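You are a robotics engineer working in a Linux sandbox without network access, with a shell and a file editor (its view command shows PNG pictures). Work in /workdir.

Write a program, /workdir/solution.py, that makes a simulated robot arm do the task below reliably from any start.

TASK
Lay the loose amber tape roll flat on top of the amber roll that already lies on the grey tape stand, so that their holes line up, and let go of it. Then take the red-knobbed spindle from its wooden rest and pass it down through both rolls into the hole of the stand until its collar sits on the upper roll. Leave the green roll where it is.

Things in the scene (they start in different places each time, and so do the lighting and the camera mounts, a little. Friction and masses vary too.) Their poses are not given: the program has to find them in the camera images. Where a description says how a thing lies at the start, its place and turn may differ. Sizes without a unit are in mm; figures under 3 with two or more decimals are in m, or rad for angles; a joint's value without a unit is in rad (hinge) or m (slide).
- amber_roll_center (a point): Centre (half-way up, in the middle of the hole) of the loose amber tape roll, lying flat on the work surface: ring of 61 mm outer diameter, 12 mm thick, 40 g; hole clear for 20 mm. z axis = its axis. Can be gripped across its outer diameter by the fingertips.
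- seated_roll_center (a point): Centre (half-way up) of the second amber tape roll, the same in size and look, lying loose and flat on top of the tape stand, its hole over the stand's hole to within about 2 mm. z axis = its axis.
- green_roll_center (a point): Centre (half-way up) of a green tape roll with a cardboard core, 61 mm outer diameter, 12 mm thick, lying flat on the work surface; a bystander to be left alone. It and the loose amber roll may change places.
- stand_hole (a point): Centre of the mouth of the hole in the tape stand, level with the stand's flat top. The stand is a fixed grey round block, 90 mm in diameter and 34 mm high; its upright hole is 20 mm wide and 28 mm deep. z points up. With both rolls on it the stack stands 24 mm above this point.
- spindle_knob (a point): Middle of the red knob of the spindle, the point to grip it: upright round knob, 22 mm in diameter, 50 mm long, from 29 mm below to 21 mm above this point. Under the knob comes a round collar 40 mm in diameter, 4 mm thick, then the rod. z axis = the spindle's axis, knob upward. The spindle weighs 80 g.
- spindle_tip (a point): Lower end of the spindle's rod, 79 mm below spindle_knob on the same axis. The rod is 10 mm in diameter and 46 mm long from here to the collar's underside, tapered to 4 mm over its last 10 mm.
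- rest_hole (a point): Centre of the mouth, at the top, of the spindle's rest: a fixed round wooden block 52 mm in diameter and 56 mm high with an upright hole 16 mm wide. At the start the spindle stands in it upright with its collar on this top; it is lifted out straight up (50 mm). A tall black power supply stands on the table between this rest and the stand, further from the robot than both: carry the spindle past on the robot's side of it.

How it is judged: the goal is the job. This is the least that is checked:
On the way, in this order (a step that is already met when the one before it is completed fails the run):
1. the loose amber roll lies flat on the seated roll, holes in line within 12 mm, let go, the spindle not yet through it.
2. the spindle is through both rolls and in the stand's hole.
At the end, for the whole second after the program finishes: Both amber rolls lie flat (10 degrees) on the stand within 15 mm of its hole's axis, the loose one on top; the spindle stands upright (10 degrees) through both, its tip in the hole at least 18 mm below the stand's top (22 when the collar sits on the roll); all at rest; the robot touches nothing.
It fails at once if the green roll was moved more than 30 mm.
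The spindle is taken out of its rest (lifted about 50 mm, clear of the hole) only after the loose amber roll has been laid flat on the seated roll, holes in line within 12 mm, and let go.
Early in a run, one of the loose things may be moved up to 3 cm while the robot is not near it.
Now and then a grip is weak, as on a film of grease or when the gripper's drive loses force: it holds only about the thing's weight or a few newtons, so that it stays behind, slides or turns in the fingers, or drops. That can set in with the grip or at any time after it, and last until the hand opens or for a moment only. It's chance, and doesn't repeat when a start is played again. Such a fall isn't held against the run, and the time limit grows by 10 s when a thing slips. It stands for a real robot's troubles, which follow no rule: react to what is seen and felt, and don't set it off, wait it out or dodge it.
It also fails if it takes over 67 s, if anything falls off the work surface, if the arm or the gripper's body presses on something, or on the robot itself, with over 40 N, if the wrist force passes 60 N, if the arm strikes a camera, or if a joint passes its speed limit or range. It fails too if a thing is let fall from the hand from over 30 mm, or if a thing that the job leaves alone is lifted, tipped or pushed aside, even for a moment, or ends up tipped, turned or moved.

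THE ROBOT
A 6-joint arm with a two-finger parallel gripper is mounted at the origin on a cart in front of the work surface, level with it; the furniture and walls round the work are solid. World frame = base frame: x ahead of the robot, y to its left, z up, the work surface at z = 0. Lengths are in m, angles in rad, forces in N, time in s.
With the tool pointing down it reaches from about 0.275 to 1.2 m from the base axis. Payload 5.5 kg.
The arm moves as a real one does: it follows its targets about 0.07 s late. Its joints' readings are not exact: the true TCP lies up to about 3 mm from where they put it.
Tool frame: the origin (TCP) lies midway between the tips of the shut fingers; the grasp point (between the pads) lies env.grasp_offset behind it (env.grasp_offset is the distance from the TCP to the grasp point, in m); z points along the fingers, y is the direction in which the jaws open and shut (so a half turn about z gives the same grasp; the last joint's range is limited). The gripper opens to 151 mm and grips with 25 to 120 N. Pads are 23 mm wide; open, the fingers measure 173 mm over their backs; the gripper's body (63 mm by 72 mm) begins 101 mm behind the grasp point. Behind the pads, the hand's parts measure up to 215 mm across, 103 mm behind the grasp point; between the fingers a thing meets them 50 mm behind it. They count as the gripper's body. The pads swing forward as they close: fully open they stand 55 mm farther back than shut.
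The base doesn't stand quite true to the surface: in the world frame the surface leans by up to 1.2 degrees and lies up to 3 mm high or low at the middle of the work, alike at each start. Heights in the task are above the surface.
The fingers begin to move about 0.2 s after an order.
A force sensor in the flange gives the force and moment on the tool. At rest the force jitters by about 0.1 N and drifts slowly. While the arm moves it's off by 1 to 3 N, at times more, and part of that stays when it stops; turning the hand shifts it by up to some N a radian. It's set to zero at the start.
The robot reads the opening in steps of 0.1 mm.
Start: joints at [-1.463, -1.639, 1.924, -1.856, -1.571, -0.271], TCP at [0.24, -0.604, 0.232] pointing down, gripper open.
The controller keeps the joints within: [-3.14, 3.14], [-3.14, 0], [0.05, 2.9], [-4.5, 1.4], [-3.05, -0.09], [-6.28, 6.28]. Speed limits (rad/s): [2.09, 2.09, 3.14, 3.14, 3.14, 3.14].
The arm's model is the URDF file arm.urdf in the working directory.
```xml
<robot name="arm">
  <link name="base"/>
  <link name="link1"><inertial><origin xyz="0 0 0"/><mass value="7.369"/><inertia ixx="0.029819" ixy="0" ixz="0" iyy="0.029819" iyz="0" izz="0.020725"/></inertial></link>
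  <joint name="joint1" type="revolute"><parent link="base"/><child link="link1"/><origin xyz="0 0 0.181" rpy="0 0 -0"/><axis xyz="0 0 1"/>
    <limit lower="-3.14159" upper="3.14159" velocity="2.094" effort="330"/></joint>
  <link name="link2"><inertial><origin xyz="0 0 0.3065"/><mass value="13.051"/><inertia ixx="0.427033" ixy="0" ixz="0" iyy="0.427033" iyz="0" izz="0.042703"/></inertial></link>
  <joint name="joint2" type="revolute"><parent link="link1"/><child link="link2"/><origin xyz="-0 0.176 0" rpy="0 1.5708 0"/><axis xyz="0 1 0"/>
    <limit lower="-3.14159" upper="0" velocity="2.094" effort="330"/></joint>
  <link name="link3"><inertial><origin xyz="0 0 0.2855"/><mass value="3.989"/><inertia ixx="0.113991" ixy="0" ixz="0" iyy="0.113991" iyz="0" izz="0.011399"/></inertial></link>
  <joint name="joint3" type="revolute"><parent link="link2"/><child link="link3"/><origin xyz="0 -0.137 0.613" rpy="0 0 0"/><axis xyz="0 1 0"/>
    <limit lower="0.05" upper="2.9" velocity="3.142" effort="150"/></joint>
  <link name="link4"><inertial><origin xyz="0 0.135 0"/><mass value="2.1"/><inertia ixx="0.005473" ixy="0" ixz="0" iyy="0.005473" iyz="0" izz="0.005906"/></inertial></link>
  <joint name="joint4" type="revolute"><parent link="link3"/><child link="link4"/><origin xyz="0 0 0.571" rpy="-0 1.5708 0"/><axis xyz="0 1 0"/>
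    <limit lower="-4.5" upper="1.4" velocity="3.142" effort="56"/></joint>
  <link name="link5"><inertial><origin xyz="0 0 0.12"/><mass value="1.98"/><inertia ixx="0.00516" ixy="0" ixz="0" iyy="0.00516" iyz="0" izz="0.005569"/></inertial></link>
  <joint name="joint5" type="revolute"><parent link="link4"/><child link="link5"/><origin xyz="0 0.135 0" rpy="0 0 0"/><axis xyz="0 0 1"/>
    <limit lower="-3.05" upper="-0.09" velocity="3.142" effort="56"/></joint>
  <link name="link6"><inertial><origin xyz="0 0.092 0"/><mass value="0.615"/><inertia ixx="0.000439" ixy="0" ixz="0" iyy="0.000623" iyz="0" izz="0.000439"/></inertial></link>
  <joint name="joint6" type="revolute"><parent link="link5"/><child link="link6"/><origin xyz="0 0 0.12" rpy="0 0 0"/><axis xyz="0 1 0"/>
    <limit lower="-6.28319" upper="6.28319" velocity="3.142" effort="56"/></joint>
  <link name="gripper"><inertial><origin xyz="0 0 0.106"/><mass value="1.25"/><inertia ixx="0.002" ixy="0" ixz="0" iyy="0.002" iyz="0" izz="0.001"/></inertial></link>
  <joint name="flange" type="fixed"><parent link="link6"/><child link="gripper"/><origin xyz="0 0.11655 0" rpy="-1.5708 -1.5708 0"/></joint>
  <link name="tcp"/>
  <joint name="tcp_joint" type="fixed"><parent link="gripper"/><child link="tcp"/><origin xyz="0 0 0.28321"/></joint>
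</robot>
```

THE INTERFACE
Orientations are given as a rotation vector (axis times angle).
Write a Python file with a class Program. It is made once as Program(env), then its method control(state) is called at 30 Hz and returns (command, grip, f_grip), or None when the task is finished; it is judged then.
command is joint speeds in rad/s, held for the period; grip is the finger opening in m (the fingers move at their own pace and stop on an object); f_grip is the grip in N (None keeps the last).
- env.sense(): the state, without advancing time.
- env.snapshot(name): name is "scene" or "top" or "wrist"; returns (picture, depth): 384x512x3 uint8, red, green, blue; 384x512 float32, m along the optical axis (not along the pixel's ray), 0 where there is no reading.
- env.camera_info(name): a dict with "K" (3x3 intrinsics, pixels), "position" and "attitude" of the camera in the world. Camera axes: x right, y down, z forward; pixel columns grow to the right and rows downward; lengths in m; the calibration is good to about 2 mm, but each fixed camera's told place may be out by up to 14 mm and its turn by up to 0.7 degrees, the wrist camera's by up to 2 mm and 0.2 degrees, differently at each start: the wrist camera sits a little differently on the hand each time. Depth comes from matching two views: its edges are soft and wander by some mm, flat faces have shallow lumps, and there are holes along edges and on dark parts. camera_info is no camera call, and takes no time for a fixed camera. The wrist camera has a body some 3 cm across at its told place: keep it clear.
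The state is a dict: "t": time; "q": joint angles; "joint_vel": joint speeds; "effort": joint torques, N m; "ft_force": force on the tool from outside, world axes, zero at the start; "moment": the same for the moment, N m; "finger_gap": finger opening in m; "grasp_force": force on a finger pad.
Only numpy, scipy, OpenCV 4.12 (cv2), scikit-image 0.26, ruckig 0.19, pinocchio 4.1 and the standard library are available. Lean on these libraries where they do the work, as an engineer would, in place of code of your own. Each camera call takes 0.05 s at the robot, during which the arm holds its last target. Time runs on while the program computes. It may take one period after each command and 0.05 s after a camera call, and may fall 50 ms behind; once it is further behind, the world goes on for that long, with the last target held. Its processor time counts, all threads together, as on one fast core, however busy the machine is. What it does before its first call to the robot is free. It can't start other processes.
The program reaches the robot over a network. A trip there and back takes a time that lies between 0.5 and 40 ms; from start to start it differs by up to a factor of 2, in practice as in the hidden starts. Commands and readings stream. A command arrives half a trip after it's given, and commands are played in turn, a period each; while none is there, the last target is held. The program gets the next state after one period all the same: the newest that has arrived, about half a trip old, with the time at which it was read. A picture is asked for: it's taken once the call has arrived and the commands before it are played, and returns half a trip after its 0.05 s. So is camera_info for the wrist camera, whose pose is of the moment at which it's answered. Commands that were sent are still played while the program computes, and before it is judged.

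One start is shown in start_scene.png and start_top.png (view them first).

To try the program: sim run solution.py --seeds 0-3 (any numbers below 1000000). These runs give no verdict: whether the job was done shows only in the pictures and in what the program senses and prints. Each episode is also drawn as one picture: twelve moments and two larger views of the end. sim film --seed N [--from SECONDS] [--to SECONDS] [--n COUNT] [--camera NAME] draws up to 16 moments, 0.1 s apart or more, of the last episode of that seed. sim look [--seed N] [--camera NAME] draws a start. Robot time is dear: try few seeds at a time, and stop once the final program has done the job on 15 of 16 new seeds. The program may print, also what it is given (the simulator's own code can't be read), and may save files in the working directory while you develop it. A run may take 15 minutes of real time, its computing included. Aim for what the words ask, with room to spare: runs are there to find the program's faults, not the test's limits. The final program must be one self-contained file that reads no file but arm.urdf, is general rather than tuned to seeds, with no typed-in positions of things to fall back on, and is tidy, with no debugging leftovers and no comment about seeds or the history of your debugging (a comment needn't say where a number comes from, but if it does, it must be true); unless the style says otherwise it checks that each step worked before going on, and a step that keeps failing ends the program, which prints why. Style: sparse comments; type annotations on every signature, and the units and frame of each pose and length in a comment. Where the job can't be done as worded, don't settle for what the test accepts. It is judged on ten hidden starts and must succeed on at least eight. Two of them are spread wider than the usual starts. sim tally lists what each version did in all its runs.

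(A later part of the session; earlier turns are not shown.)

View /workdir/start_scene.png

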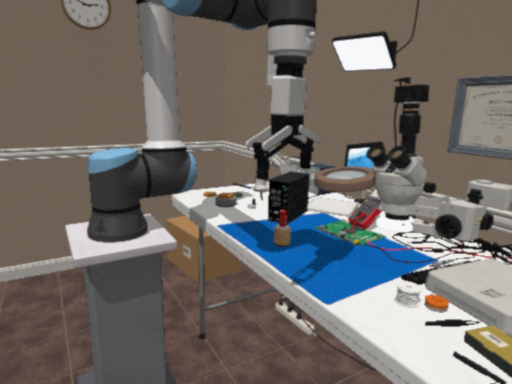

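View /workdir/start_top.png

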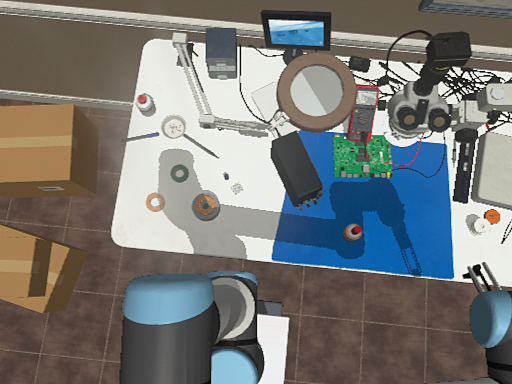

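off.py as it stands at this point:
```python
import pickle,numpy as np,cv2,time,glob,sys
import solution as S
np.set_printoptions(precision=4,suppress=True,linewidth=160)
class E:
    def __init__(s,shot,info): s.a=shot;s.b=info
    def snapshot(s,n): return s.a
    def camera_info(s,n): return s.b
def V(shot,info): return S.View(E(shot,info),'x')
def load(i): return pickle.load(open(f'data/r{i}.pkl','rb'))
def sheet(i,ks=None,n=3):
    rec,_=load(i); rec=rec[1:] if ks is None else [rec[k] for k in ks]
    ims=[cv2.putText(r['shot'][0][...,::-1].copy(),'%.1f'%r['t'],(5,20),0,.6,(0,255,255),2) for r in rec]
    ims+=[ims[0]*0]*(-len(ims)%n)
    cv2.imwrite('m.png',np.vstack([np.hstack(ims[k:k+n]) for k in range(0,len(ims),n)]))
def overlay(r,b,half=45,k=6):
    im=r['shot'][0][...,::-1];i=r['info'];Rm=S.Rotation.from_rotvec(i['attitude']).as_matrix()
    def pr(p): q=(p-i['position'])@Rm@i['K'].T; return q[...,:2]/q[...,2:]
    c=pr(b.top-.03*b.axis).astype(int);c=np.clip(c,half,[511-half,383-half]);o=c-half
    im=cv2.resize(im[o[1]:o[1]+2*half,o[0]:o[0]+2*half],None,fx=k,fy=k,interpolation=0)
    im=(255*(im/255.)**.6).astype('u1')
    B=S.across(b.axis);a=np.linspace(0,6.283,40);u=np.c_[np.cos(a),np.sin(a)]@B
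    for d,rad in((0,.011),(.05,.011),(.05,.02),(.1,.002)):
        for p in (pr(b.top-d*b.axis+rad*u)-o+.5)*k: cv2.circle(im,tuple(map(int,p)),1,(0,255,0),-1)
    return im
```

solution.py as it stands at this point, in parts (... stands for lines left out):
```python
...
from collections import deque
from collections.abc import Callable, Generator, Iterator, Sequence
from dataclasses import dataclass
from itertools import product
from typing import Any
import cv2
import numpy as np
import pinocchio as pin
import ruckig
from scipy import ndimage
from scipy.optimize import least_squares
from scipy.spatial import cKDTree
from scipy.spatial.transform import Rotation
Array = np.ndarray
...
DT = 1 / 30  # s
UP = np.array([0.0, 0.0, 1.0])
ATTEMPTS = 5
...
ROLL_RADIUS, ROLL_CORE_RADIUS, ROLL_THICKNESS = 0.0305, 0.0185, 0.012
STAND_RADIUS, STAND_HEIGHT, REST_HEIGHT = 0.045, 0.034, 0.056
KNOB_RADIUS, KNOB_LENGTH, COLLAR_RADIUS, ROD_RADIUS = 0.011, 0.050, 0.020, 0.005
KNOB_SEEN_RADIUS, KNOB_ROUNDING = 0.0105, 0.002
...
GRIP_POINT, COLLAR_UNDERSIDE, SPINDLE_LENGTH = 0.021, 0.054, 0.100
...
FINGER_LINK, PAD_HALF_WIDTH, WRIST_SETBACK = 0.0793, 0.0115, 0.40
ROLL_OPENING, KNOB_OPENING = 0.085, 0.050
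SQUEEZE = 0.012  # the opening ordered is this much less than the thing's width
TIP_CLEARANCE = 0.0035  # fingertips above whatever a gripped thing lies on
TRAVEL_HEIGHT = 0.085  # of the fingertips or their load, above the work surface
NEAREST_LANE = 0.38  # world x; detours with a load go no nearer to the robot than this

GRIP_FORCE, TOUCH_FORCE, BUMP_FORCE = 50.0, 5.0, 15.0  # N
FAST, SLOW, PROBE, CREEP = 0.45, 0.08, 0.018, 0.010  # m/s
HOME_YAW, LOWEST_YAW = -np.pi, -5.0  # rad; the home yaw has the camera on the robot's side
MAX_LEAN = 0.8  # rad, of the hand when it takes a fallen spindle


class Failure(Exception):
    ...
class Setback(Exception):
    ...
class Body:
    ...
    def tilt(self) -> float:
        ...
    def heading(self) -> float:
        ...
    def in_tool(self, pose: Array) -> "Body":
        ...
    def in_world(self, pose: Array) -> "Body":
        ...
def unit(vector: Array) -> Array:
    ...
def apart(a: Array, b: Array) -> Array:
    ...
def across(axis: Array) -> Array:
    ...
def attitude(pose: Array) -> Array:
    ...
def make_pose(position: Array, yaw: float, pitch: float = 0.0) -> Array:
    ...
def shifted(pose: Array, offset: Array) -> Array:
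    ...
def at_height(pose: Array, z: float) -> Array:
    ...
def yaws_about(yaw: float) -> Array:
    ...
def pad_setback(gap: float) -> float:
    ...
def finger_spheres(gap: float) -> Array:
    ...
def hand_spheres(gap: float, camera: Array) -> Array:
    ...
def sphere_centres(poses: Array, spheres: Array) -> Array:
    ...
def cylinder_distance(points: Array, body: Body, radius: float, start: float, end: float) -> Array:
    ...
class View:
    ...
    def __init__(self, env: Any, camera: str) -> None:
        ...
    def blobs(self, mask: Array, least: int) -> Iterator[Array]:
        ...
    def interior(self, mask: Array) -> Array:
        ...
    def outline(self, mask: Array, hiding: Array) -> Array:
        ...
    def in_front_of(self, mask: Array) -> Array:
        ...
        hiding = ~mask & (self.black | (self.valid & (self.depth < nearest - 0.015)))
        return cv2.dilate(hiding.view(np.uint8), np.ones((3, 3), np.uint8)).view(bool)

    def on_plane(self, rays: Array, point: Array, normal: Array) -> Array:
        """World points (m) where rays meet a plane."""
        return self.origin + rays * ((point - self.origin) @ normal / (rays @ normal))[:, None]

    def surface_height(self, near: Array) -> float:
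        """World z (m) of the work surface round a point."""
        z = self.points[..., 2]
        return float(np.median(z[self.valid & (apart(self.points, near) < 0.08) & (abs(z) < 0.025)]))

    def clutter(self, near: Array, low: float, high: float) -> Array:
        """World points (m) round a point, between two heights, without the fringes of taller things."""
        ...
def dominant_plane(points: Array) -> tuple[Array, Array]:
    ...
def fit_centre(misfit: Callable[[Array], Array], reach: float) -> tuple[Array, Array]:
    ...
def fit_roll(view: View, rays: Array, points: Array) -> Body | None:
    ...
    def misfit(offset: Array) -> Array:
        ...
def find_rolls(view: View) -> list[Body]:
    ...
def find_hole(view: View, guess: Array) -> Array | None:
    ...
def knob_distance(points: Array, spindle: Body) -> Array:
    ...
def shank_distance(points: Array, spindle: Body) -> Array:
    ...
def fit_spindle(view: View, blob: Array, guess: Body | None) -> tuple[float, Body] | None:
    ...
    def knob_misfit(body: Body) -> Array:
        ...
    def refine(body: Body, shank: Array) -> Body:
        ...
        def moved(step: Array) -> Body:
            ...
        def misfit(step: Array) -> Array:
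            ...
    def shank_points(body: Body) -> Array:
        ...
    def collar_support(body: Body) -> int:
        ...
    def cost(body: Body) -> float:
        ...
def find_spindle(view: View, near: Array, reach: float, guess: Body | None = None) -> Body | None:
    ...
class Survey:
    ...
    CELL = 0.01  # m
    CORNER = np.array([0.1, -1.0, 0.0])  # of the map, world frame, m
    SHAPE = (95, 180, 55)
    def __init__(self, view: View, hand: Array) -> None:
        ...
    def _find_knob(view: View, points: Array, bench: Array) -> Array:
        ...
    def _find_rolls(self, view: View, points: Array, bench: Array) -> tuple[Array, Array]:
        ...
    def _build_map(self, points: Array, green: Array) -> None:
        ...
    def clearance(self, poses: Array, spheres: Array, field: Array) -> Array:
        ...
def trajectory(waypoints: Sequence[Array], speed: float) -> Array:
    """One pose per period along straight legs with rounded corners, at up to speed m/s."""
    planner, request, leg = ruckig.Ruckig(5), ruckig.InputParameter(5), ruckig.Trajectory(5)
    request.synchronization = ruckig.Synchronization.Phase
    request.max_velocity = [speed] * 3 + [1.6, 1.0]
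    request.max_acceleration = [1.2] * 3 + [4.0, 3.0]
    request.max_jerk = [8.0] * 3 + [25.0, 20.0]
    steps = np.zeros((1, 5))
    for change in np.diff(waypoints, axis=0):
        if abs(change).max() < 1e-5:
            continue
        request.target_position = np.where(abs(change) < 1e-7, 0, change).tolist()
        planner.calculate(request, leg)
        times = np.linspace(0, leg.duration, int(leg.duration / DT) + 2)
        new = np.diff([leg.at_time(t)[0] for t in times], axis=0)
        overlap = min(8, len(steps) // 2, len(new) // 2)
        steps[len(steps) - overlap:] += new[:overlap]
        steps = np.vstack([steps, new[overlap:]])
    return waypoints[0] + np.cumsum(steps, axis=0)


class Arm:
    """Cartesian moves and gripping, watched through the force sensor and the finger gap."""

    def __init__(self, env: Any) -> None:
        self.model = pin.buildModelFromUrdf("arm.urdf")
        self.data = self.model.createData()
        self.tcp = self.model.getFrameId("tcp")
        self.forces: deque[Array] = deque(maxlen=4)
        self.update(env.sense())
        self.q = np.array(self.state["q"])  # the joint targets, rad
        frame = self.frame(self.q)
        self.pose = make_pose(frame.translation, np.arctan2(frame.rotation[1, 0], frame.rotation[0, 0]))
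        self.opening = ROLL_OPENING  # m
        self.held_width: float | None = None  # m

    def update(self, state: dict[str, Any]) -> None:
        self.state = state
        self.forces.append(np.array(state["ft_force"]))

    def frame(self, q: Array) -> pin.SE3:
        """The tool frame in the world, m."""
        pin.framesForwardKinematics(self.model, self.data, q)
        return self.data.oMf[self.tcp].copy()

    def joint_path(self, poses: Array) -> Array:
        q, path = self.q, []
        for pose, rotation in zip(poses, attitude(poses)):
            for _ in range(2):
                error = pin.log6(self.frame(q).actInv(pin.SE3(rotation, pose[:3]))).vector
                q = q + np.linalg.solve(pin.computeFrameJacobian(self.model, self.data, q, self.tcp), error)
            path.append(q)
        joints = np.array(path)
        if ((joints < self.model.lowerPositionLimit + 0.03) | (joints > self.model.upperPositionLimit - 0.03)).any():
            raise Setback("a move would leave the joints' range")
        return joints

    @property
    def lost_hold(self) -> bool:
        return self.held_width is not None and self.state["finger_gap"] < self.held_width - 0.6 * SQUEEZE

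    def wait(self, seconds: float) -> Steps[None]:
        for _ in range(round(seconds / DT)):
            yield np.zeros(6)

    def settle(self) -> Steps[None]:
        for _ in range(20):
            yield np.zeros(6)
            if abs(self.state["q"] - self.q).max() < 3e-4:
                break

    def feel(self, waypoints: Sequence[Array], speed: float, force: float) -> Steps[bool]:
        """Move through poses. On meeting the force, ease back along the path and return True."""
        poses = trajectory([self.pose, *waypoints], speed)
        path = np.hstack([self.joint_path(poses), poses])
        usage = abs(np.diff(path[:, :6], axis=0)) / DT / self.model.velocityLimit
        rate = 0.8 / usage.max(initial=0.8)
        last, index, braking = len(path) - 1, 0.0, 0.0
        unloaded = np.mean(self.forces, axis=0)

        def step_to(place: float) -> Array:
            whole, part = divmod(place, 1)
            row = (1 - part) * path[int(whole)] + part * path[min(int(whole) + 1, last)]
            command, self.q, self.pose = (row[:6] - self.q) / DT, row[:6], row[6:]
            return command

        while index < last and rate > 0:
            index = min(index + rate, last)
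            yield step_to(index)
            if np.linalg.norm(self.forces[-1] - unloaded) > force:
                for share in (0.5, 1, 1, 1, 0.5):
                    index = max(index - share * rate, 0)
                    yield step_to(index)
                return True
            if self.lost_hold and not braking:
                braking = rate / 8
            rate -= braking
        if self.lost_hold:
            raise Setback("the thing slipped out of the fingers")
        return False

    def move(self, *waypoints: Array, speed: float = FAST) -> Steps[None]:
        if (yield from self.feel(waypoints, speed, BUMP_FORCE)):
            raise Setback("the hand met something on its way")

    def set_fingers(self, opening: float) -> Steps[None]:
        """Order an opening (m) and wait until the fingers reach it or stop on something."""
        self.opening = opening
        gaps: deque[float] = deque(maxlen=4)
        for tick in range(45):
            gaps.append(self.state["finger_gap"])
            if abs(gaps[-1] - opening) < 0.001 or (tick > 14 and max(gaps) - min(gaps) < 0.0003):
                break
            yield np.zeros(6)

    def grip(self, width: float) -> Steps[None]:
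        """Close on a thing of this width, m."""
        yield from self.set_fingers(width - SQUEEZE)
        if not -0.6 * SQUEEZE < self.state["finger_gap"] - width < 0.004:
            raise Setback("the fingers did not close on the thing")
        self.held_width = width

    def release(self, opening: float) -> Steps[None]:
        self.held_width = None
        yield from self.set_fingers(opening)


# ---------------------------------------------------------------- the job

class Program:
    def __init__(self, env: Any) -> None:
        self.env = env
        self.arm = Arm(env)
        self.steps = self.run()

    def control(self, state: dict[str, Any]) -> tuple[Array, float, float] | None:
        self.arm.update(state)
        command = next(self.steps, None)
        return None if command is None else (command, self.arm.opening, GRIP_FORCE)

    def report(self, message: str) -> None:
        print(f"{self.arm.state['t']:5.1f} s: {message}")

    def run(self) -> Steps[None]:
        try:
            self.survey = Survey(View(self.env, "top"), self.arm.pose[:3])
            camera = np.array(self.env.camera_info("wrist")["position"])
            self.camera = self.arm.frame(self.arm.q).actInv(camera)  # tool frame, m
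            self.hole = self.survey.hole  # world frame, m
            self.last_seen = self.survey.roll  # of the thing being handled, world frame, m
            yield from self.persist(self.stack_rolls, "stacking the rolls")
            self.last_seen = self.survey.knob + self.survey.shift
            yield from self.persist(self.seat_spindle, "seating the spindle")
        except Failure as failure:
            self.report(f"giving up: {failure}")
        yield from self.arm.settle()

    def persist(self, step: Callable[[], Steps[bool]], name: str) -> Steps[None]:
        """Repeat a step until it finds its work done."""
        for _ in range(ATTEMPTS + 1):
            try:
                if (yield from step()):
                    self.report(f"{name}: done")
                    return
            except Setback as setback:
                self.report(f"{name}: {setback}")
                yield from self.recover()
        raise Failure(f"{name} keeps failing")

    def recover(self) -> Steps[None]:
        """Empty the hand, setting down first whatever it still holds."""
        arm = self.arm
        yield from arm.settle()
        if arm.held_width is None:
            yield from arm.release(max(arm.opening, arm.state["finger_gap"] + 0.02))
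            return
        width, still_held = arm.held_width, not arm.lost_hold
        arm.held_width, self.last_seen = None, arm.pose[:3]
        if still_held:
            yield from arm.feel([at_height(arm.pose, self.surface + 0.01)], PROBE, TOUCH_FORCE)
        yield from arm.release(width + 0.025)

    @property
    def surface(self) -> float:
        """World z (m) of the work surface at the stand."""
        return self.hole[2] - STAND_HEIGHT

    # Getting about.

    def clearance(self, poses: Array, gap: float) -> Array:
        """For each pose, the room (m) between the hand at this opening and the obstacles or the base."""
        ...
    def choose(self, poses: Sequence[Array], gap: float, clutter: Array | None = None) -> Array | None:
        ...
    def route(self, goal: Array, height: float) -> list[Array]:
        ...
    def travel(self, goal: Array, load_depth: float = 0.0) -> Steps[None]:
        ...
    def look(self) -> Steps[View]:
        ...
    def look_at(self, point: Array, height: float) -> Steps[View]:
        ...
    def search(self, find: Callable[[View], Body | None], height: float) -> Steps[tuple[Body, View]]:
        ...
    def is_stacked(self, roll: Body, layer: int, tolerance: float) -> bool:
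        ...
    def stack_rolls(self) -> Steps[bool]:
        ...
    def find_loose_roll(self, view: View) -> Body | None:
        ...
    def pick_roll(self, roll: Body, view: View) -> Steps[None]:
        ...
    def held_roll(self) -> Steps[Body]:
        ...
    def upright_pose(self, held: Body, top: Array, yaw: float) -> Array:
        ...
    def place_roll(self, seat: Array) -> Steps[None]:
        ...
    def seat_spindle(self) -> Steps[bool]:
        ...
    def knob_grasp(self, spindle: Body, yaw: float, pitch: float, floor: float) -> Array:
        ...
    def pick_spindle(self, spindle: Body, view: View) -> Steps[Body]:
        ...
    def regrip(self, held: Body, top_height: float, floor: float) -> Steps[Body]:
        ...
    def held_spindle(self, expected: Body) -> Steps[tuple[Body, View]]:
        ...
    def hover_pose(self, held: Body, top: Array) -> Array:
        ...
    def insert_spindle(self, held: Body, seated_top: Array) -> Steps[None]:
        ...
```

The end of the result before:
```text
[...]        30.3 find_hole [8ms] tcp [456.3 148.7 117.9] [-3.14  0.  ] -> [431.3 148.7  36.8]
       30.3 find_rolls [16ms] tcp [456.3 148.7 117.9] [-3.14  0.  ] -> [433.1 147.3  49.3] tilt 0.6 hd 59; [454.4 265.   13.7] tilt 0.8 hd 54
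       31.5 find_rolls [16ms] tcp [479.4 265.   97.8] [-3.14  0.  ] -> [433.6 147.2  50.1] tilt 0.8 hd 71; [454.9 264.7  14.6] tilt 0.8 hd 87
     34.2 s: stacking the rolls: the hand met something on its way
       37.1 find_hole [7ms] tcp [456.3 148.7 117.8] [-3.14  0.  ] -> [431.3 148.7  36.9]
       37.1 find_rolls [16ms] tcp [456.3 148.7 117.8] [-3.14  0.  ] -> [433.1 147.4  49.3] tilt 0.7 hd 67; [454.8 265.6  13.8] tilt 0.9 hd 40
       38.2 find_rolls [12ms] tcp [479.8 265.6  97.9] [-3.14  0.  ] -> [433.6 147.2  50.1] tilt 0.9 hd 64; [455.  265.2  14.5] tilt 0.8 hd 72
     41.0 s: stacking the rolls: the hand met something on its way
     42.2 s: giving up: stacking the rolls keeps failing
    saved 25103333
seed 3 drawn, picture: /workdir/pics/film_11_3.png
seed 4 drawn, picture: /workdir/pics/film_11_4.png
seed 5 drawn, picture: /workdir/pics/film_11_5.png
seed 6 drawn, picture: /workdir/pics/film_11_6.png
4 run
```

```bash
cd /workdir; cat > lg.py <<'E'
from off import *
rec,log=load(sys.argv[1])
for s,p,g in log[::int(sys.argv[4]) if len(sys.argv)>4 else 1]:
  if float(sys.argv[2])<s['t']<float(sys.argv[3]): print(round(s['t'],2),np.round(p[:3]*1e3,1),np.round(p[3:],2),np.round(s['ft_force'],1),round(g,3),round(s['finger_gap'],4),round(s['grasp_force'],1))
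E
python lg.py 25103333 5.6 9; python lg.py 25103414 5.7 6.8;python lg.py 25103406 5.7 6.8
```

```text
5.61 [454.  262.5  22.3] [-2.62  0.  ] [ 1.8 -4.2 -0.9] 0.085 0.085 0.0
5.64 [454.  262.5  22. ] [-2.62  0.  ] [ 2.1 -3.7 -1.5] 0.085 0.085 0.0
5.67 [454.  262.5  22. ] [-2.62  0.  ] [ 2.4 -3.8 -0.5] 0.085 0.085 0.0
5.71 [454.  262.5  22. ] [-2.62  0.  ] [ 1.9 -4.  -0.7] 0.085 0.085 0.0
5.74 [454.  262.5  21.7] [-2.62  0.  ] [ 1.7 -4.   0.1] 0.085 0.085 0.0
5.78 [454.  262.5  20.9] [-2.62  0.  ] [ 1.6 -4.2  0.6] 0.085 0.085 0.0
5.81 [454.  262.5  19.3] [-2.62  0.  ] [ 1.4 -4.3  0.7] 0.085 0.085 0.0
5.84 [454.  262.5  17.2] [-2.62  0.  ] [ 1.6 -4.2  1.1] 0.085 0.085 0.0
5.88 [454.  262.5  14.8] [-2.62  0.  ] [ 2.2 -4.   1.4] 0.085 0.085 0.0
5.91 [454.  262.5  12.3] [-2.62  0.  ] [ 2.  -4.1  1.4] 0.085 0.085 0.0
5.94 [454.  262.5   9.7] [-2.62  0.  ] [ 1.7 -3.8  1.3] 0.085 0.085 0.0
5.97 [454.  262.5   7.2] [-2.62  0.  ] [ 1.8 -3.4  0.7] 0.085 0.085 0.0
6.01 [454.  262.5   4.8] [-2.62  0.  ] [ 1.5 -4.   0.2] 0.085 0.085 0.0
6.04 [454.  262.5   2.7] [-2.62  0.  ] [ 2.1 -4.   0.2] 0.085 0.085 0.0
6.08 [454.  262.5   1.1] [-2.62  0.  ] [ 1.6 -4.   1.1] 0.085 0.085 0.0
6.11 [454.  262.5   0.3] [-2.62  0.  ] [ 1.  -4.1  0.4] 0.085 0.085 0.0
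6.14 [454.  262.5   0. ] [-2.62  0.  ] [ 2.2 -3.9 -0.1] 0.085 0.085 0.0
6.17 [454.  262.5  -0. ] [-2.62  0.  ] [ 2.1 -4.3 -0.7] 0.085 0.085 0.0
6.21 [454.  262.5  -0. ] [-2.62  0.  ] [ 1.8 -4.2 -0. ] 0.049 0.085 0.0
6.24 [454.  262.5  -0. ] [-2.62  0.  ] [ 2.1 -3.7  0.1] 0.049 0.085 0.0
6.28 [454.  262.5  -0. ] [-2.62  0.  ] [ 2.  -4.2  0.4] 0.049 0.085 0.0
6.31 [454.  262.5  -0. ] [-2.62  0.  ] [ 1.9 -4.1  0.3] 0.049 0.085 0.0
6.34 [454.  262.5  -0. ] [-2.62  0.  ] [ 2.  -3.9  0.6] 0.049 0.085 0.0
6.38 [454.  262.5  -0. ] [-2.62  0.  ] [ 2.2 -3.9  0.3] 0.049 0.085 0.0
6.41 [454.  262.5  -0. ] [-2.62  0.  ] [ 1.8 -3.7  0.5] 0.049 0.085 0.0
6.44 [454.  262.5  -0. ] [-2.62  0.  ] [ 1.9 -3.9  0.2] 0.049 0.0824 0.0
6.47 [454.  262.5  -0. ] [-2.62  0.  ] [ 2.  -4.   0.2] 0.049 0.0774 0.0
6.51 [454.  262.5  -0. ] [-2.62  0.  ] [ 2.  -4.   0.3] 0.049 0.072 0.0
6.54 [454.  262.5  -0. ] [-2.62  0.  ] [ 1.8 -4.1  0.1] 0.049 0.0667 0.0
6.58 [454.  262.5  -0. ] [-2.62  0.  ] [ 1.7 -3.7  0.3] 0.049 0.0614 0.3
6.61 [454.  262.5  -0. ] [-2.62  0.  ] [-2.6 -4.9 27.1] 0.049 0.0576 49.7
6.64 [454.  262.5  -0. ] [-2.62  0.  ] [-0.4 -4.7 11.1] 0.049 0.0574 53.5
6.67 [454.  262.5  -0. ] [-2.62  0.  ] [-0.2 -4.3 12.2] 0.049 0.0574 53.6
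6.71 [454.  262.5   0. ] [-2.62  0.  ] [-0.3 -4.5 12.4] 0.049 0.0574 53.6
6.74 [454.  262.5   0.4] [-2.62  0.  ] [-0.  -4.5 12.2] 0.049 0.0574 53.6
6.78 [454.  262.5   1.3] [-2.62  0.  ] [ 0.6 -4.1 10.8] 0.049 0.0574 53.5
6.81 [454.  262.5   3. ] [-2.62  0.  ] [ 3.4 -3.4  5. ] 0.049 0.0573 54.4
6.84 [454.  262.5   2.2] [-2.62  0.  ] [ 2.2 -4.4 -1.2] 0.049 0.0572 55.3
6.88 [454.  262.5   0.8] [-2.62  0.  ] [ 1.4 -4.7 -1.3] 0.049 0.0572 55.3
6.91 [454.  262.5   0.2] [-2.62  0.  ] [ 1.6 -4.7  1. ] 0.049 0.0572 55.3
6.94 [454.  262.5   0. ] [-2.62  0.  ] [ 2.4 -3.9  1.1] 0.049 0.0572 55.3
6.97 [454.  262.5  -0. ] [-2.62  0.  ] [ 1.9 -4.2 -0.1] 0.049 0.0572 55.3
7.01 [454.  262.5  -0. ] [-2.62  0.  ] [-4.  -5.7 18.2] 0.049 0.0572 57.6
7.04 [454.  262.5  -0. ] [-2.62  0.  ] [-2.1 -4.9 17.5] 0.049 0.0572 57.5
7.08 [454.  262.5  -0. ] [-2.62  0.  ] [-2.3 -5.  16.3] 0.049 0.0572 57.4
7.11 [454.  262.5  -0. ] [-2.62  0.  ] [-2.1 -4.9 15.8] 0.049 0.0572 57.3
7.14 [454.  262.5  -0. ] [-2.62  0.  ] [-1.9 -5.  15.2] 0.049 0.0572 57.2
7.17 [454.  262.5  -0. ] [-2.62  0.  ] [-2.  -5.2 15.2] 0.049 0.0572 57.2
7.21 [454.  262.5  -0. ] [-2.62  0.  ] [-2.  -5.1 14.7] 0.049 0.0572 57.2
7.24 [454.  262.5  -0. ] [-2.62  0.  ] [-1.9 -4.9 14.6] 0.049 0.0572 57.1
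7.28 [454.  262.5  -0. ] [-2.62  0.  ] [-1.5 -5.  14.5] 0.049 0.0572 57.1
7.31 [454.  262.5  -0. ] [-2.62  0.  ] [-1.6 -5.  14.5] 0.049 0.0572 57.1
7.34 [454.  262.5  -0. ] [-2.62  0.  ] [-1.6 -5.1 14.4] 0.049 0.0572 57.1
7.38 [454.  262.5  -0. ] [-2.62  0.  ] [-1.8 -4.9 14.5] 0.049 0.0572 57.1
7.41 [454.  262.5  -0. ] [-2.62  0.  ] [-1.6 -5.  14.5] 0.049 0.0572 57.1
7.44 [454.  262.5  -0. ] [-2.62  0.  ] [-1.6 -5.1 14.7] 0.049 0.0572 57.1
7.47 [454.  262.5  -0. ] [-2.62  0.  ] [-1.8 -4.9 14.3] 0.049 0.0572 57.1
7.51 [454.  262.5  -0. ] [-2.62  0.  ] [-1.9 -4.9 14.4] 0.049 0.0572 57.1
7.54 [454.  262.5  -0. ] [-2.62  0.  ] [-1.5 -5.  14.6] 0.049 0.0572 57.1
7.58 [454.  262.5  -0. ] [-2.62  0.  ] [-1.6 -4.9 14.6] 0.049 0.0572 57.1
7.61 [454.  262.5  -0. ] [-2.62  0.  ] [-1.8 -5.1 14.6] 0.049 0.0572 57.1
7.64 [454.  262.5  -0. ] [-2.62  0.  ] [-1.7 -5.  14.3] 0.049 0.0572 57.1
7.67 [454.  262.5   0. ] [-2.62  0.  ] [-1.7 -5.1 14.4] 0.049 0.0572 57.1
7.71 [454.  262.5   0.3] [-2.62  0.  ] [-1.6 -4.8 14.5] 0.049 0.0572 57.1
7.74 [454.  262.5   0.9] [-2.62  0.  ] [-1.  -4.7 13.3] 0.049 0.0572 57.0
7.78 [454.  262.5   0.6] [-2.62  0.  ] [ 2.8 -3.7  5.5] 0.049 0.0572 56.0
7.81 [454.  262.5   0.2] [-2.62  0.  ] [ 1.7 -4.2 -0. ] 0.049 0.0572 55.3
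7.84 [454.  262.5   0. ] [-2.62  0.  ] [ 1.3 -4.   0.1] 0.049 0.0572 55.3
7.88 [454.  262.5  -0. ] [-2.62  0.  ] [-1.2 -4.7 10.8] 0.049 0.0572 56.7
7.91 [454.  262.5  -0. ] [-2.62  0.  ] [-1.9 -5.1 15.5] 0.049 0.0572 57.3
7.94 [454.  262.5  -0. ] [-2.62  0.  ] [-1.9 -4.9 16.4] 0.086 0.0572 57.3
7.97 [454.  262.5  -0. ] [-2.62  0.  ] [-2.1 -4.9 15.8] 0.086 0.0572 57.3
8.01 [454.  262.5  -0. ] [-2.62  0.  ] [-1.8 -4.9 15.4] 0.086 0.0572 57.2
8.04 [454.  262.5  -0. ] [-2.62  0.  ] [-1.7 -4.9 15.3] 0.086 0.0572 57.2
8.07 [454.  262.5  -0. ] [-2.62  0.  ] [-1.7 -4.9 15. ] 0.086 0.0572 57.2
8.11 [454.  262.5  -0. ] [-2.62  0.  ] [-1.7 -4.7 15. ] 0.086 0.0572 57.2
8.14 [454.  262.5  -0. ] [-2.62  0.  ] [-1.9 -5.  14.9] 0.086 0.0572 57.2
8.18 [454.  262.5  -0. ] [-2.62  0.  ] [ 2.  -4.5 -0. ] 0.086 0.0598 5.3
8.21 [454.  262.5  -0. ] [-2.62  0.  ] [ 1.4 -4.3  0.4] 0.086 0.0649 0.0
8.24 [454.  262.5  -0. ] [-2.62  0.  ] [ 1.9 -4.1  0.3] 0.086 0.0701 0.0
8.28 [454.  262.5  -0. ] [-2.62  0.  ] [ 1.9 -4.1  0.4] 0.086 0.0755 0.0
8.31 [454.  262.5  -0. ] [-2.62  0.  ] [ 1.9 -4.3  0.5] 0.086 0.0809 0.0
8.34 [454.  262.5   0. ] [-2.62  0.  ] [ 1.7 -4.1  0.3] 0.085 0.0852 0.0
8.38 [454.  262.5   0.4] [-2.62  0.  ] [ 2.1 -4.1  0.2] 0.085 0.0859 0.0
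8.41 [454.  262.5   1.3] [-2.62  0.  ] [ 1.8 -3.9  0.1] 0.085 0.086 0.0
8.44 [454.  262.5   3.1] [-2.62  0.  ] [ 2.1 -3.8  0. ] 0.085 0.086 0.0
8.47 [454.  262.5   6. ] [-2.62  0.  ] [ 2.  -3.8 -0.4] 0.085 0.086 0.0
8.51 [454.  262.5  10.3] [-2.62  0.  ] [ 1.9 -3.9 -1.1] 0.085 0.086 0.0
8.54 [454.  262.5  15.9] [-2.62  0.  ] [ 2.1 -4.  -1.3] 0.085 0.086 0.0
8.57 [454.  262.5  22.7] [-2.62  0.  ] [ 1.7 -3.8 -1.9] 0.085 0.0852 0.0
8.61 [454.  262.5  30.8] [-2.62  0.  ] [ 1.5 -4.  -2.8] 0.085 0.085 0.0
8.64 [454.  262.5  39.7] [-2.62  0.  ] [ 1.6 -4.4 -2. ] 0.085 0.085 0.0
8.68 [454.  262.5  49.2] [-2.62  0.  ] [ 2.4 -4.6 -2.3] 0.085 0.085 0.0
8.71 [454.  262.5  58.9] [-2.62  0.  ] [ 2.  -4.5  0.1] 0.085 0.085 0.0
8.74 [454.  262.5  68.7] [-2.62  0.  ] [ 1.9 -3.6 -0.8] 0.085 0.085 0.0
8.78 [454.  262.5  78.2] [-2.62  0.  ] [ 2.2 -4.5  0.3] 0.085 0.085 0.0
8.81 [454.  262.5  87.1] [-2.62  0.  ] [ 1.9 -4.6 -0.6] 0.085 0.085 0.0
8.84 [454.  262.5  95.2] [-2.62  0.  ] [ 2.2 -4.6  0.6] 0.085 0.085 0.0
8.88 [454.  262.4 102. ] [-2.62  0.  ] [ 1.8 -4.5  0.8] 0.085 0.085 0.0
8.91 [454.  262.2 107.6] [-2.62  0.  ] [ 1.3 -4.4  0.9] 0.085 0.085 0.0
8.94 [454.  261.6 111.9] [-2.62  0.  ] [ 1.7 -4.3  0.7] 0.085 0.085 0.0
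8.97 [454.  260.5 114.8] [-2.63  0.  ] [ 2.2 -3.6  1.5] 0.085 0.085 0.0
5.72 [369.  305.    0.4] [-3.14  0.  ] [ 4.1 -2.   0.7] 0.085 0.085 0.0
5.76 [369.  305.   -1.1] [-3.14  0.  ] [ 3.5 -2.8  0.2] 0.085 0.085 0.0
5.79 [369.  305.   -1.9] [-3.14  0.  ] [ 3.4 -3.2  0.2] 0.085 0.085 0.0
5.83 [369.  305.   -2.2] [-3.14  0.  ] [ 3.3 -3.2  0.6] 0.085 0.085 0.0
5.86 [369.  305.   -2.3] [-3.14  0.  ] [ 3.4 -3.   0.2] 0.085 0.085 0.0
5.89 [369.  305.   -2.3] [-3.14  0.  ] [ 3.4 -2.7 -0.3] 0.049 0.085 0.0
5.92 [369.  305.   -2.3] [-3.14  0.  ] [ 3.4 -2.7 -0.4] 0.049 0.085 0.0
5.96 [369.  305.   -2.3] [-3.14  0.  ] [ 3.4 -2.2  0.2] 0.049 0.085 0.0
5.99 [369.  305.   -2.3] [-3.14  0.  ] [ 3.7 -2.4  0.3] 0.049 0.085 0.0
6.03 [369.  305.   -2.3] [-3.14  0.  ] [ 3.4 -2.2  0.4] 0.049 0.085 0.0
6.06 [369.  305.   -2.3] [-3.14  0.  ] [ 3.8 -2.3  0.3] 0.049 0.085 0.0
6.09 [369.  305.   -2.3] [-3.14  0.  ] [ 3.7 -2.3  0.1] 0.049 0.085 0.0
6.12 [369.  305.   -2.3] [-3.14  0.  ] [ 3.8 -2.4  0.3] 0.049 0.0835 0.0
6.16 [369.  305.   -2.3] [-3.14  0.  ] [ 3.8 -2.4  0.2] 0.049 0.0787 0.0
6.19 [369.  305.   -2.3] [-3.14  0.  ] [ 3.7 -2.5  0.3] 0.049 0.0733 0.0
6.22 [369.  305.   -2.3] [-3.14  0.  ] [ 3.8 -2.5  0. ] 0.049 0.0681 0.0
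6.26 [369.  305.   -2.3] [-3.14  0.  ] [ 3.6 -2.3  1. ] 0.049 0.0627 0.5
6.29 [369.  305.   -2.3] [-3.14  0.  ] [-6.8 -6.8 37.6] 0.049 0.0583 46.2
6.33 [369.  305.   -2.3] [-3.14  0.  ] [ 1.5 -2.9  9.3] 0.049 0.0579 51.2
6.36 [369.  305.   -2.3] [-3.14  0.  ] [ 1.9 -2.8 10.6] 0.049 0.0579 51.3
6.39 [369.  305.   -2.3] [-3.14  0.  ] [ 2.  -3.  10.5] 0.049 0.0579 51.3
6.42 [369.  305.   -2.2] [-3.14  0.  ] [ 2.2 -3.  10.4] 0.049 0.0579 51.3
6.46 [369.  305.   -1.9] [-3.14  0.  ] [ 2.4 -2.8 10.2] 0.049 0.0579 51.3
6.49 [369. 305.  -1.] [-3.14  0.  ] [ 2.5 -2.9  9.6] 0.049 0.0579 51.3
6.53 [369.  305.    0.8] [-3.14  0.  ] [ 4.7 -1.9  4.7] 0.049 0.0579 52.0
6.56 [369.  305.    3.6] [-3.14  0.  ] [ 3.6 -3.2 -0.4] 0.049 0.0578 53.0
6.59 [369.  305.    7.8] [-3.14  0.  ] [ 3.2 -2.7 -1.6] 0.049 0.0578 53.1
6.62 [369.  305.   12.9] [-3.14  0.  ] [ 3.9 -2.6 -2.5] 0.049 0.0578 53.1
6.66 [369.  305.   18.8] [-3.14  0.  ] [ 4.7 -3.2 -2.2] 0.049 0.0578 53.1
6.69 [369.  305.   25.2] [-3.14  0.  ] [ 3.3 -2.4 -2.2] 0.049 0.0578 53.1
6.72 [369.  305.   31.8] [-3.14  0.  ] [ 3.  -3.7 -1.4] 0.049 0.0578 53.1
6.76 [369.  305.   38.3] [-3.14  0.  ] [ 3.3 -3.9 -2.1] 0.049 0.0578 53.1
6.79 [369.  305.   44.9] [-3.14  0.  ] [ 3.1 -3.3 -2.1] 0.049 0.0578 53.1
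5.71 [543.1 222.7  -0.5] [-3.14  0.  ] [-0.3 -1.6  0.4] 0.085 0.085 0.0
5.74 [543.1 222.7  -0.8] [-3.14  0.  ] [-0.3 -1.9 -0.4] 0.085 0.085 0.0
5.78 [543.1 222.7  -0.9] [-3.14  0.  ] [ 0.3 -2.6 -1.3] 0.085 0.085 0.0
5.81 [543.1 222.7  -0.9] [-3.14  0.  ] [-0.2 -2.5 -1. ] 0.049 0.085 0.0
5.84 [543.1 222.7  -0.9] [-3.14  0.  ] [-0.4 -2.7 -0.9] 0.049 0.085 0.0
5.88 [543.1 222.7  -0.9] [-3.14  0.  ] [-0.2 -2.1 -0.8] 0.049 0.085 0.0
5.91 [543.1 222.7  -0.9] [-3.14  0.  ] [-0.3 -2.3 -0.6] 0.049 0.085 0.0
5.94 [543.1 222.7  -0.9] [-3.14  0.  ] [-0.1 -2.2 -0.6] 0.049 0.085 0.0
5.97 [543.1 222.7  -0.9] [-3.14  0.  ] [ 0.1 -2.3 -0.4] 0.049 0.085 0.0
6.01 [543.1 222.7  -0.9] [-3.14  0.  ] [-0.3 -2.2 -0.5] 0.049 0.085 0.0
6.04 [543.1 222.7  -0.9] [-3.14  0.  ] [-0.3 -2.3 -0.4] 0.049 0.0835 0.0
6.08 [543.1 222.7  -0.9] [-3.14  0.  ] [-0.2 -2.4 -0.5] 0.049 0.0787 0.0
6.11 [543.1 222.7  -0.9] [-3.14  0.  ] [-0.3 -2.2 -0.5] 0.049 0.0733 0.0
6.14 [543.1 222.7  -0.9] [-3.14  0.  ] [-0.1 -2.2 -0.8] 0.049 0.0681 0.0
6.17 [543.1 222.7  -0.9] [-3.14  0.  ] [-0.1 -2.2 -0.5] 0.049 0.0627 0.0
6.21 [543.1 222.7  -0.9] [-3.14  0.  ] [-10.1  -4.4  35.2] 0.049 0.0582 45.8
6.24 [543.1 222.7  -0.9] [-3.14  0.  ] [-2.3 -2.7  7.5] 0.049 0.0578 51.6
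6.28 [543.1 222.7  -0.9] [-3.14  0.  ] [-1.7 -2.7  8.4] 0.049 0.0578 51.7
6.31 [543.1 222.7  -0.9] [-3.14  0.  ] [-1.7 -2.5  8.8] 0.049 0.0578 51.7
6.34 [543.1 222.7  -0.8] [-3.14  0.  ] [-1.7 -2.6  8.7] 0.049 0.0578 51.7
6.38 [543.1 222.7  -0.5] [-3.14  0.  ] [-1.8 -2.4  8.5] 0.049 0.0578 51.7
6.41 [543.1 222.7   0.4] [-3.14  0.  ] [-1.1 -2.2  7.9] 0.049 0.0578 51.6
6.44 [543.1 222.7   2.2] [-3.14  0.  ] [ 0.8 -2.   3.7] 0.049 0.0578 52.1
6.47 [543.1 222.7   5.2] [-3.14  0.  ] [-0.6 -2.6 -1.4] 0.049 0.0577 53.1
6.51 [543.1 222.7   9.4] [-3.14  0.  ] [-0.7 -2.4 -1.8] 0.049 0.0577 53.1
6.54 [543.1 222.7  14.6] [-3.14  0.  ] [-0.8 -2.2 -2.8] 0.049 0.0577 53.1
6.58 [543.1 222.7  20.6] [-3.14  0.  ] [-0.6 -2.  -2.9] 0.049 0.0577 53.1
6.61 [543.1 222.7  27.1] [-3.14  0.  ] [ 0.  -1.9 -2.5] 0.049 0.0577 53.1
6.64 [543.1 222.7  33.7] [-3.14  0.  ] [-0.5 -1.5 -2.7] 0.049 0.0577 53.1
6.67 [543.1 222.7  40.3] [-3.14  0.  ] [-0.5 -1.6 -2.3] 0.049 0.0577 53.1
6.71 [543.1 222.7  46.9] [-3.14  0.  ] [-0.6 -1.5 -2.3] 0.049 0.0577 53.1
6.74 [543.1 222.7  53.6] [-3.14  0.  ] [-0.1 -2.  -1.5] 0.049 0.0577 53.1
6.78 [543.1 222.7  60.2] [-3.14  0.  ] [ 0.2 -1.7 -1.1] 0.049 0.0577 53.1
```

```bash
cd /workdir; python - <<'E'
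s=open('solution.py').read()
def rep(a,b,n=1):
    global s
    assert s.count(a)==n,(a,s.count(a)); s=s.replace(a,b)
rep("unloaded = np.mean","before = np.mean")
rep('''            if np.linalg.norm(self.forces[-1] - unloaded) > force:
''','''            now = self.forces[-1]
            if np.linalg.norm(now - before) > force and np.linalg.norm(now) > np.linalg.norm(before):
''')
rep("50.0, 5.0, 15.0","50.0, 5.0, 18.0")
rep('''        """Close on a thing of this width, m."""
        yield from self.set_fingers(width - SQUEEZE)
''','''        """Close on a thing of this width (m), gently, as the pads swing forward while they close."""
        for opening in np.arange(min(self.opening, width + 0.006), width - SQUEEZE, -0.001):
            self.opening = opening
            yield np.zeros(6)
        yield from self.set_fingers(width - SQUEEZE)
''')
rep("(tick > 14 and","(tick > 10 and")
rep("        self.held_width = width\n","        self.held_width, self.gripped_at = width, self.pose\n")
rep("        self.held_width: float | None = None  # m\n","        self.held_width: float | None = None  # m\n        self.gripped_at = self.pose\n")
a=s.index("    def recover(");b=s.index("    @property\n    def surface")
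s=s[:a]+'''    def recover(self) -> Steps[None]:
        """Empty the hand; what it still holds goes back to where it was taken from."""
        arm = self.arm
        yield from arm.settle()
        if arm.held_width is not None:
            try:
                if not arm.lost_hold:
                    if apart(arm.pose, arm.gripped_at) > 0.002:
                        yield from self.travel(at_height(arm.gripped_at, arm.pose[2]))
                    yield from arm.feel([arm.gripped_at], PROBE, TOUCH_FORCE)
            except Setback as setback:
                if not arm.lost_hold:
                    raise Failure(f"the thing in the hand cannot be put back: {setback}") from setback
            self.last_seen = arm.pose[:3]
        yield from arm.release(max(arm.opening, min(arm.state["finger_gap"] + 0.035, ROLL_OPENING)))

'''+s[b:]
open('solution.py','w').write(s)
E
cat solution.py devtail.py > dev.py; sim run dev.py --seeds 6-11 > out.txt; grep -v "find_\|drawn" out.txt
```

```text
seed 6: ran (28.2 s, 0.4 s of it while the program computed)
  peaks (forces smoothed over 0.04 s; joint_speed as a share of its limit): {'wrist_N': 15.96, 'joint_speed': 0.76}
  printed:
     11.9 s: stacking the rolls: done
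     26.8 s: seating the spindle: done
    saved 25197417
seed 7: ran (27.45 s, 0.38 s of it while the program computed)
  peaks (forces smoothed over 0.04 s; joint_speed as a share of its limit): {'wrist_N': 13.81, 'joint_speed': 0.72}
  printed:
     11.5 s: stacking the rolls: done
     26.0 s: seating the spindle: done
    saved 25197376
seed 8: ran (27.63 s, 0.28 s of it while the program computed)
  peaks (forces smoothed over 0.04 s; joint_speed as a share of its limit): {'wrist_N': 12.42, 'joint_speed': 0.74}
  printed:
     11.5 s: stacking the rolls: done
     26.2 s: seating the spindle: done
    saved 25197360
seed 9: ran (81.8 s, 0.71 s of it while the program computed)
  peaks (forces smoothed over 0.04 s; joint_speed as a share of its limit): {'wrist_N': 12.74, 'joint_speed': 0.73}
  printed:
     12.2 s: stacking the rolls: done
    saved 25197319
    saved 25197319
    saved 25197319
    saved 25197319
    saved 25197319
     80.4 s: giving up: seating the spindle keeps failing
    saved 25197319
seed 10: ran (27.13 s, 0.2 s of it while the program computed)
  peaks (forces smoothed over 0.04 s; joint_speed as a share of its limit): {'wrist_N': 13.98, 'joint_speed': 0.77}
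  printed:
     12.0 s: stacking the rolls: done
     25.7 s: seating the spindle: done
    saved 25230027
seed 11: ran (25.48 s, 0.2 s of it while the program computed)
  peaks (forces smoothed over 0.04 s; joint_speed as a share of its limit): {'wrist_N': 14.48, 'joint_speed': 0.78}
  printed:
     11.4 s: stacking the rolls: done
     24.1 s: seating the spindle: done
    saved 25230371
6 run
```

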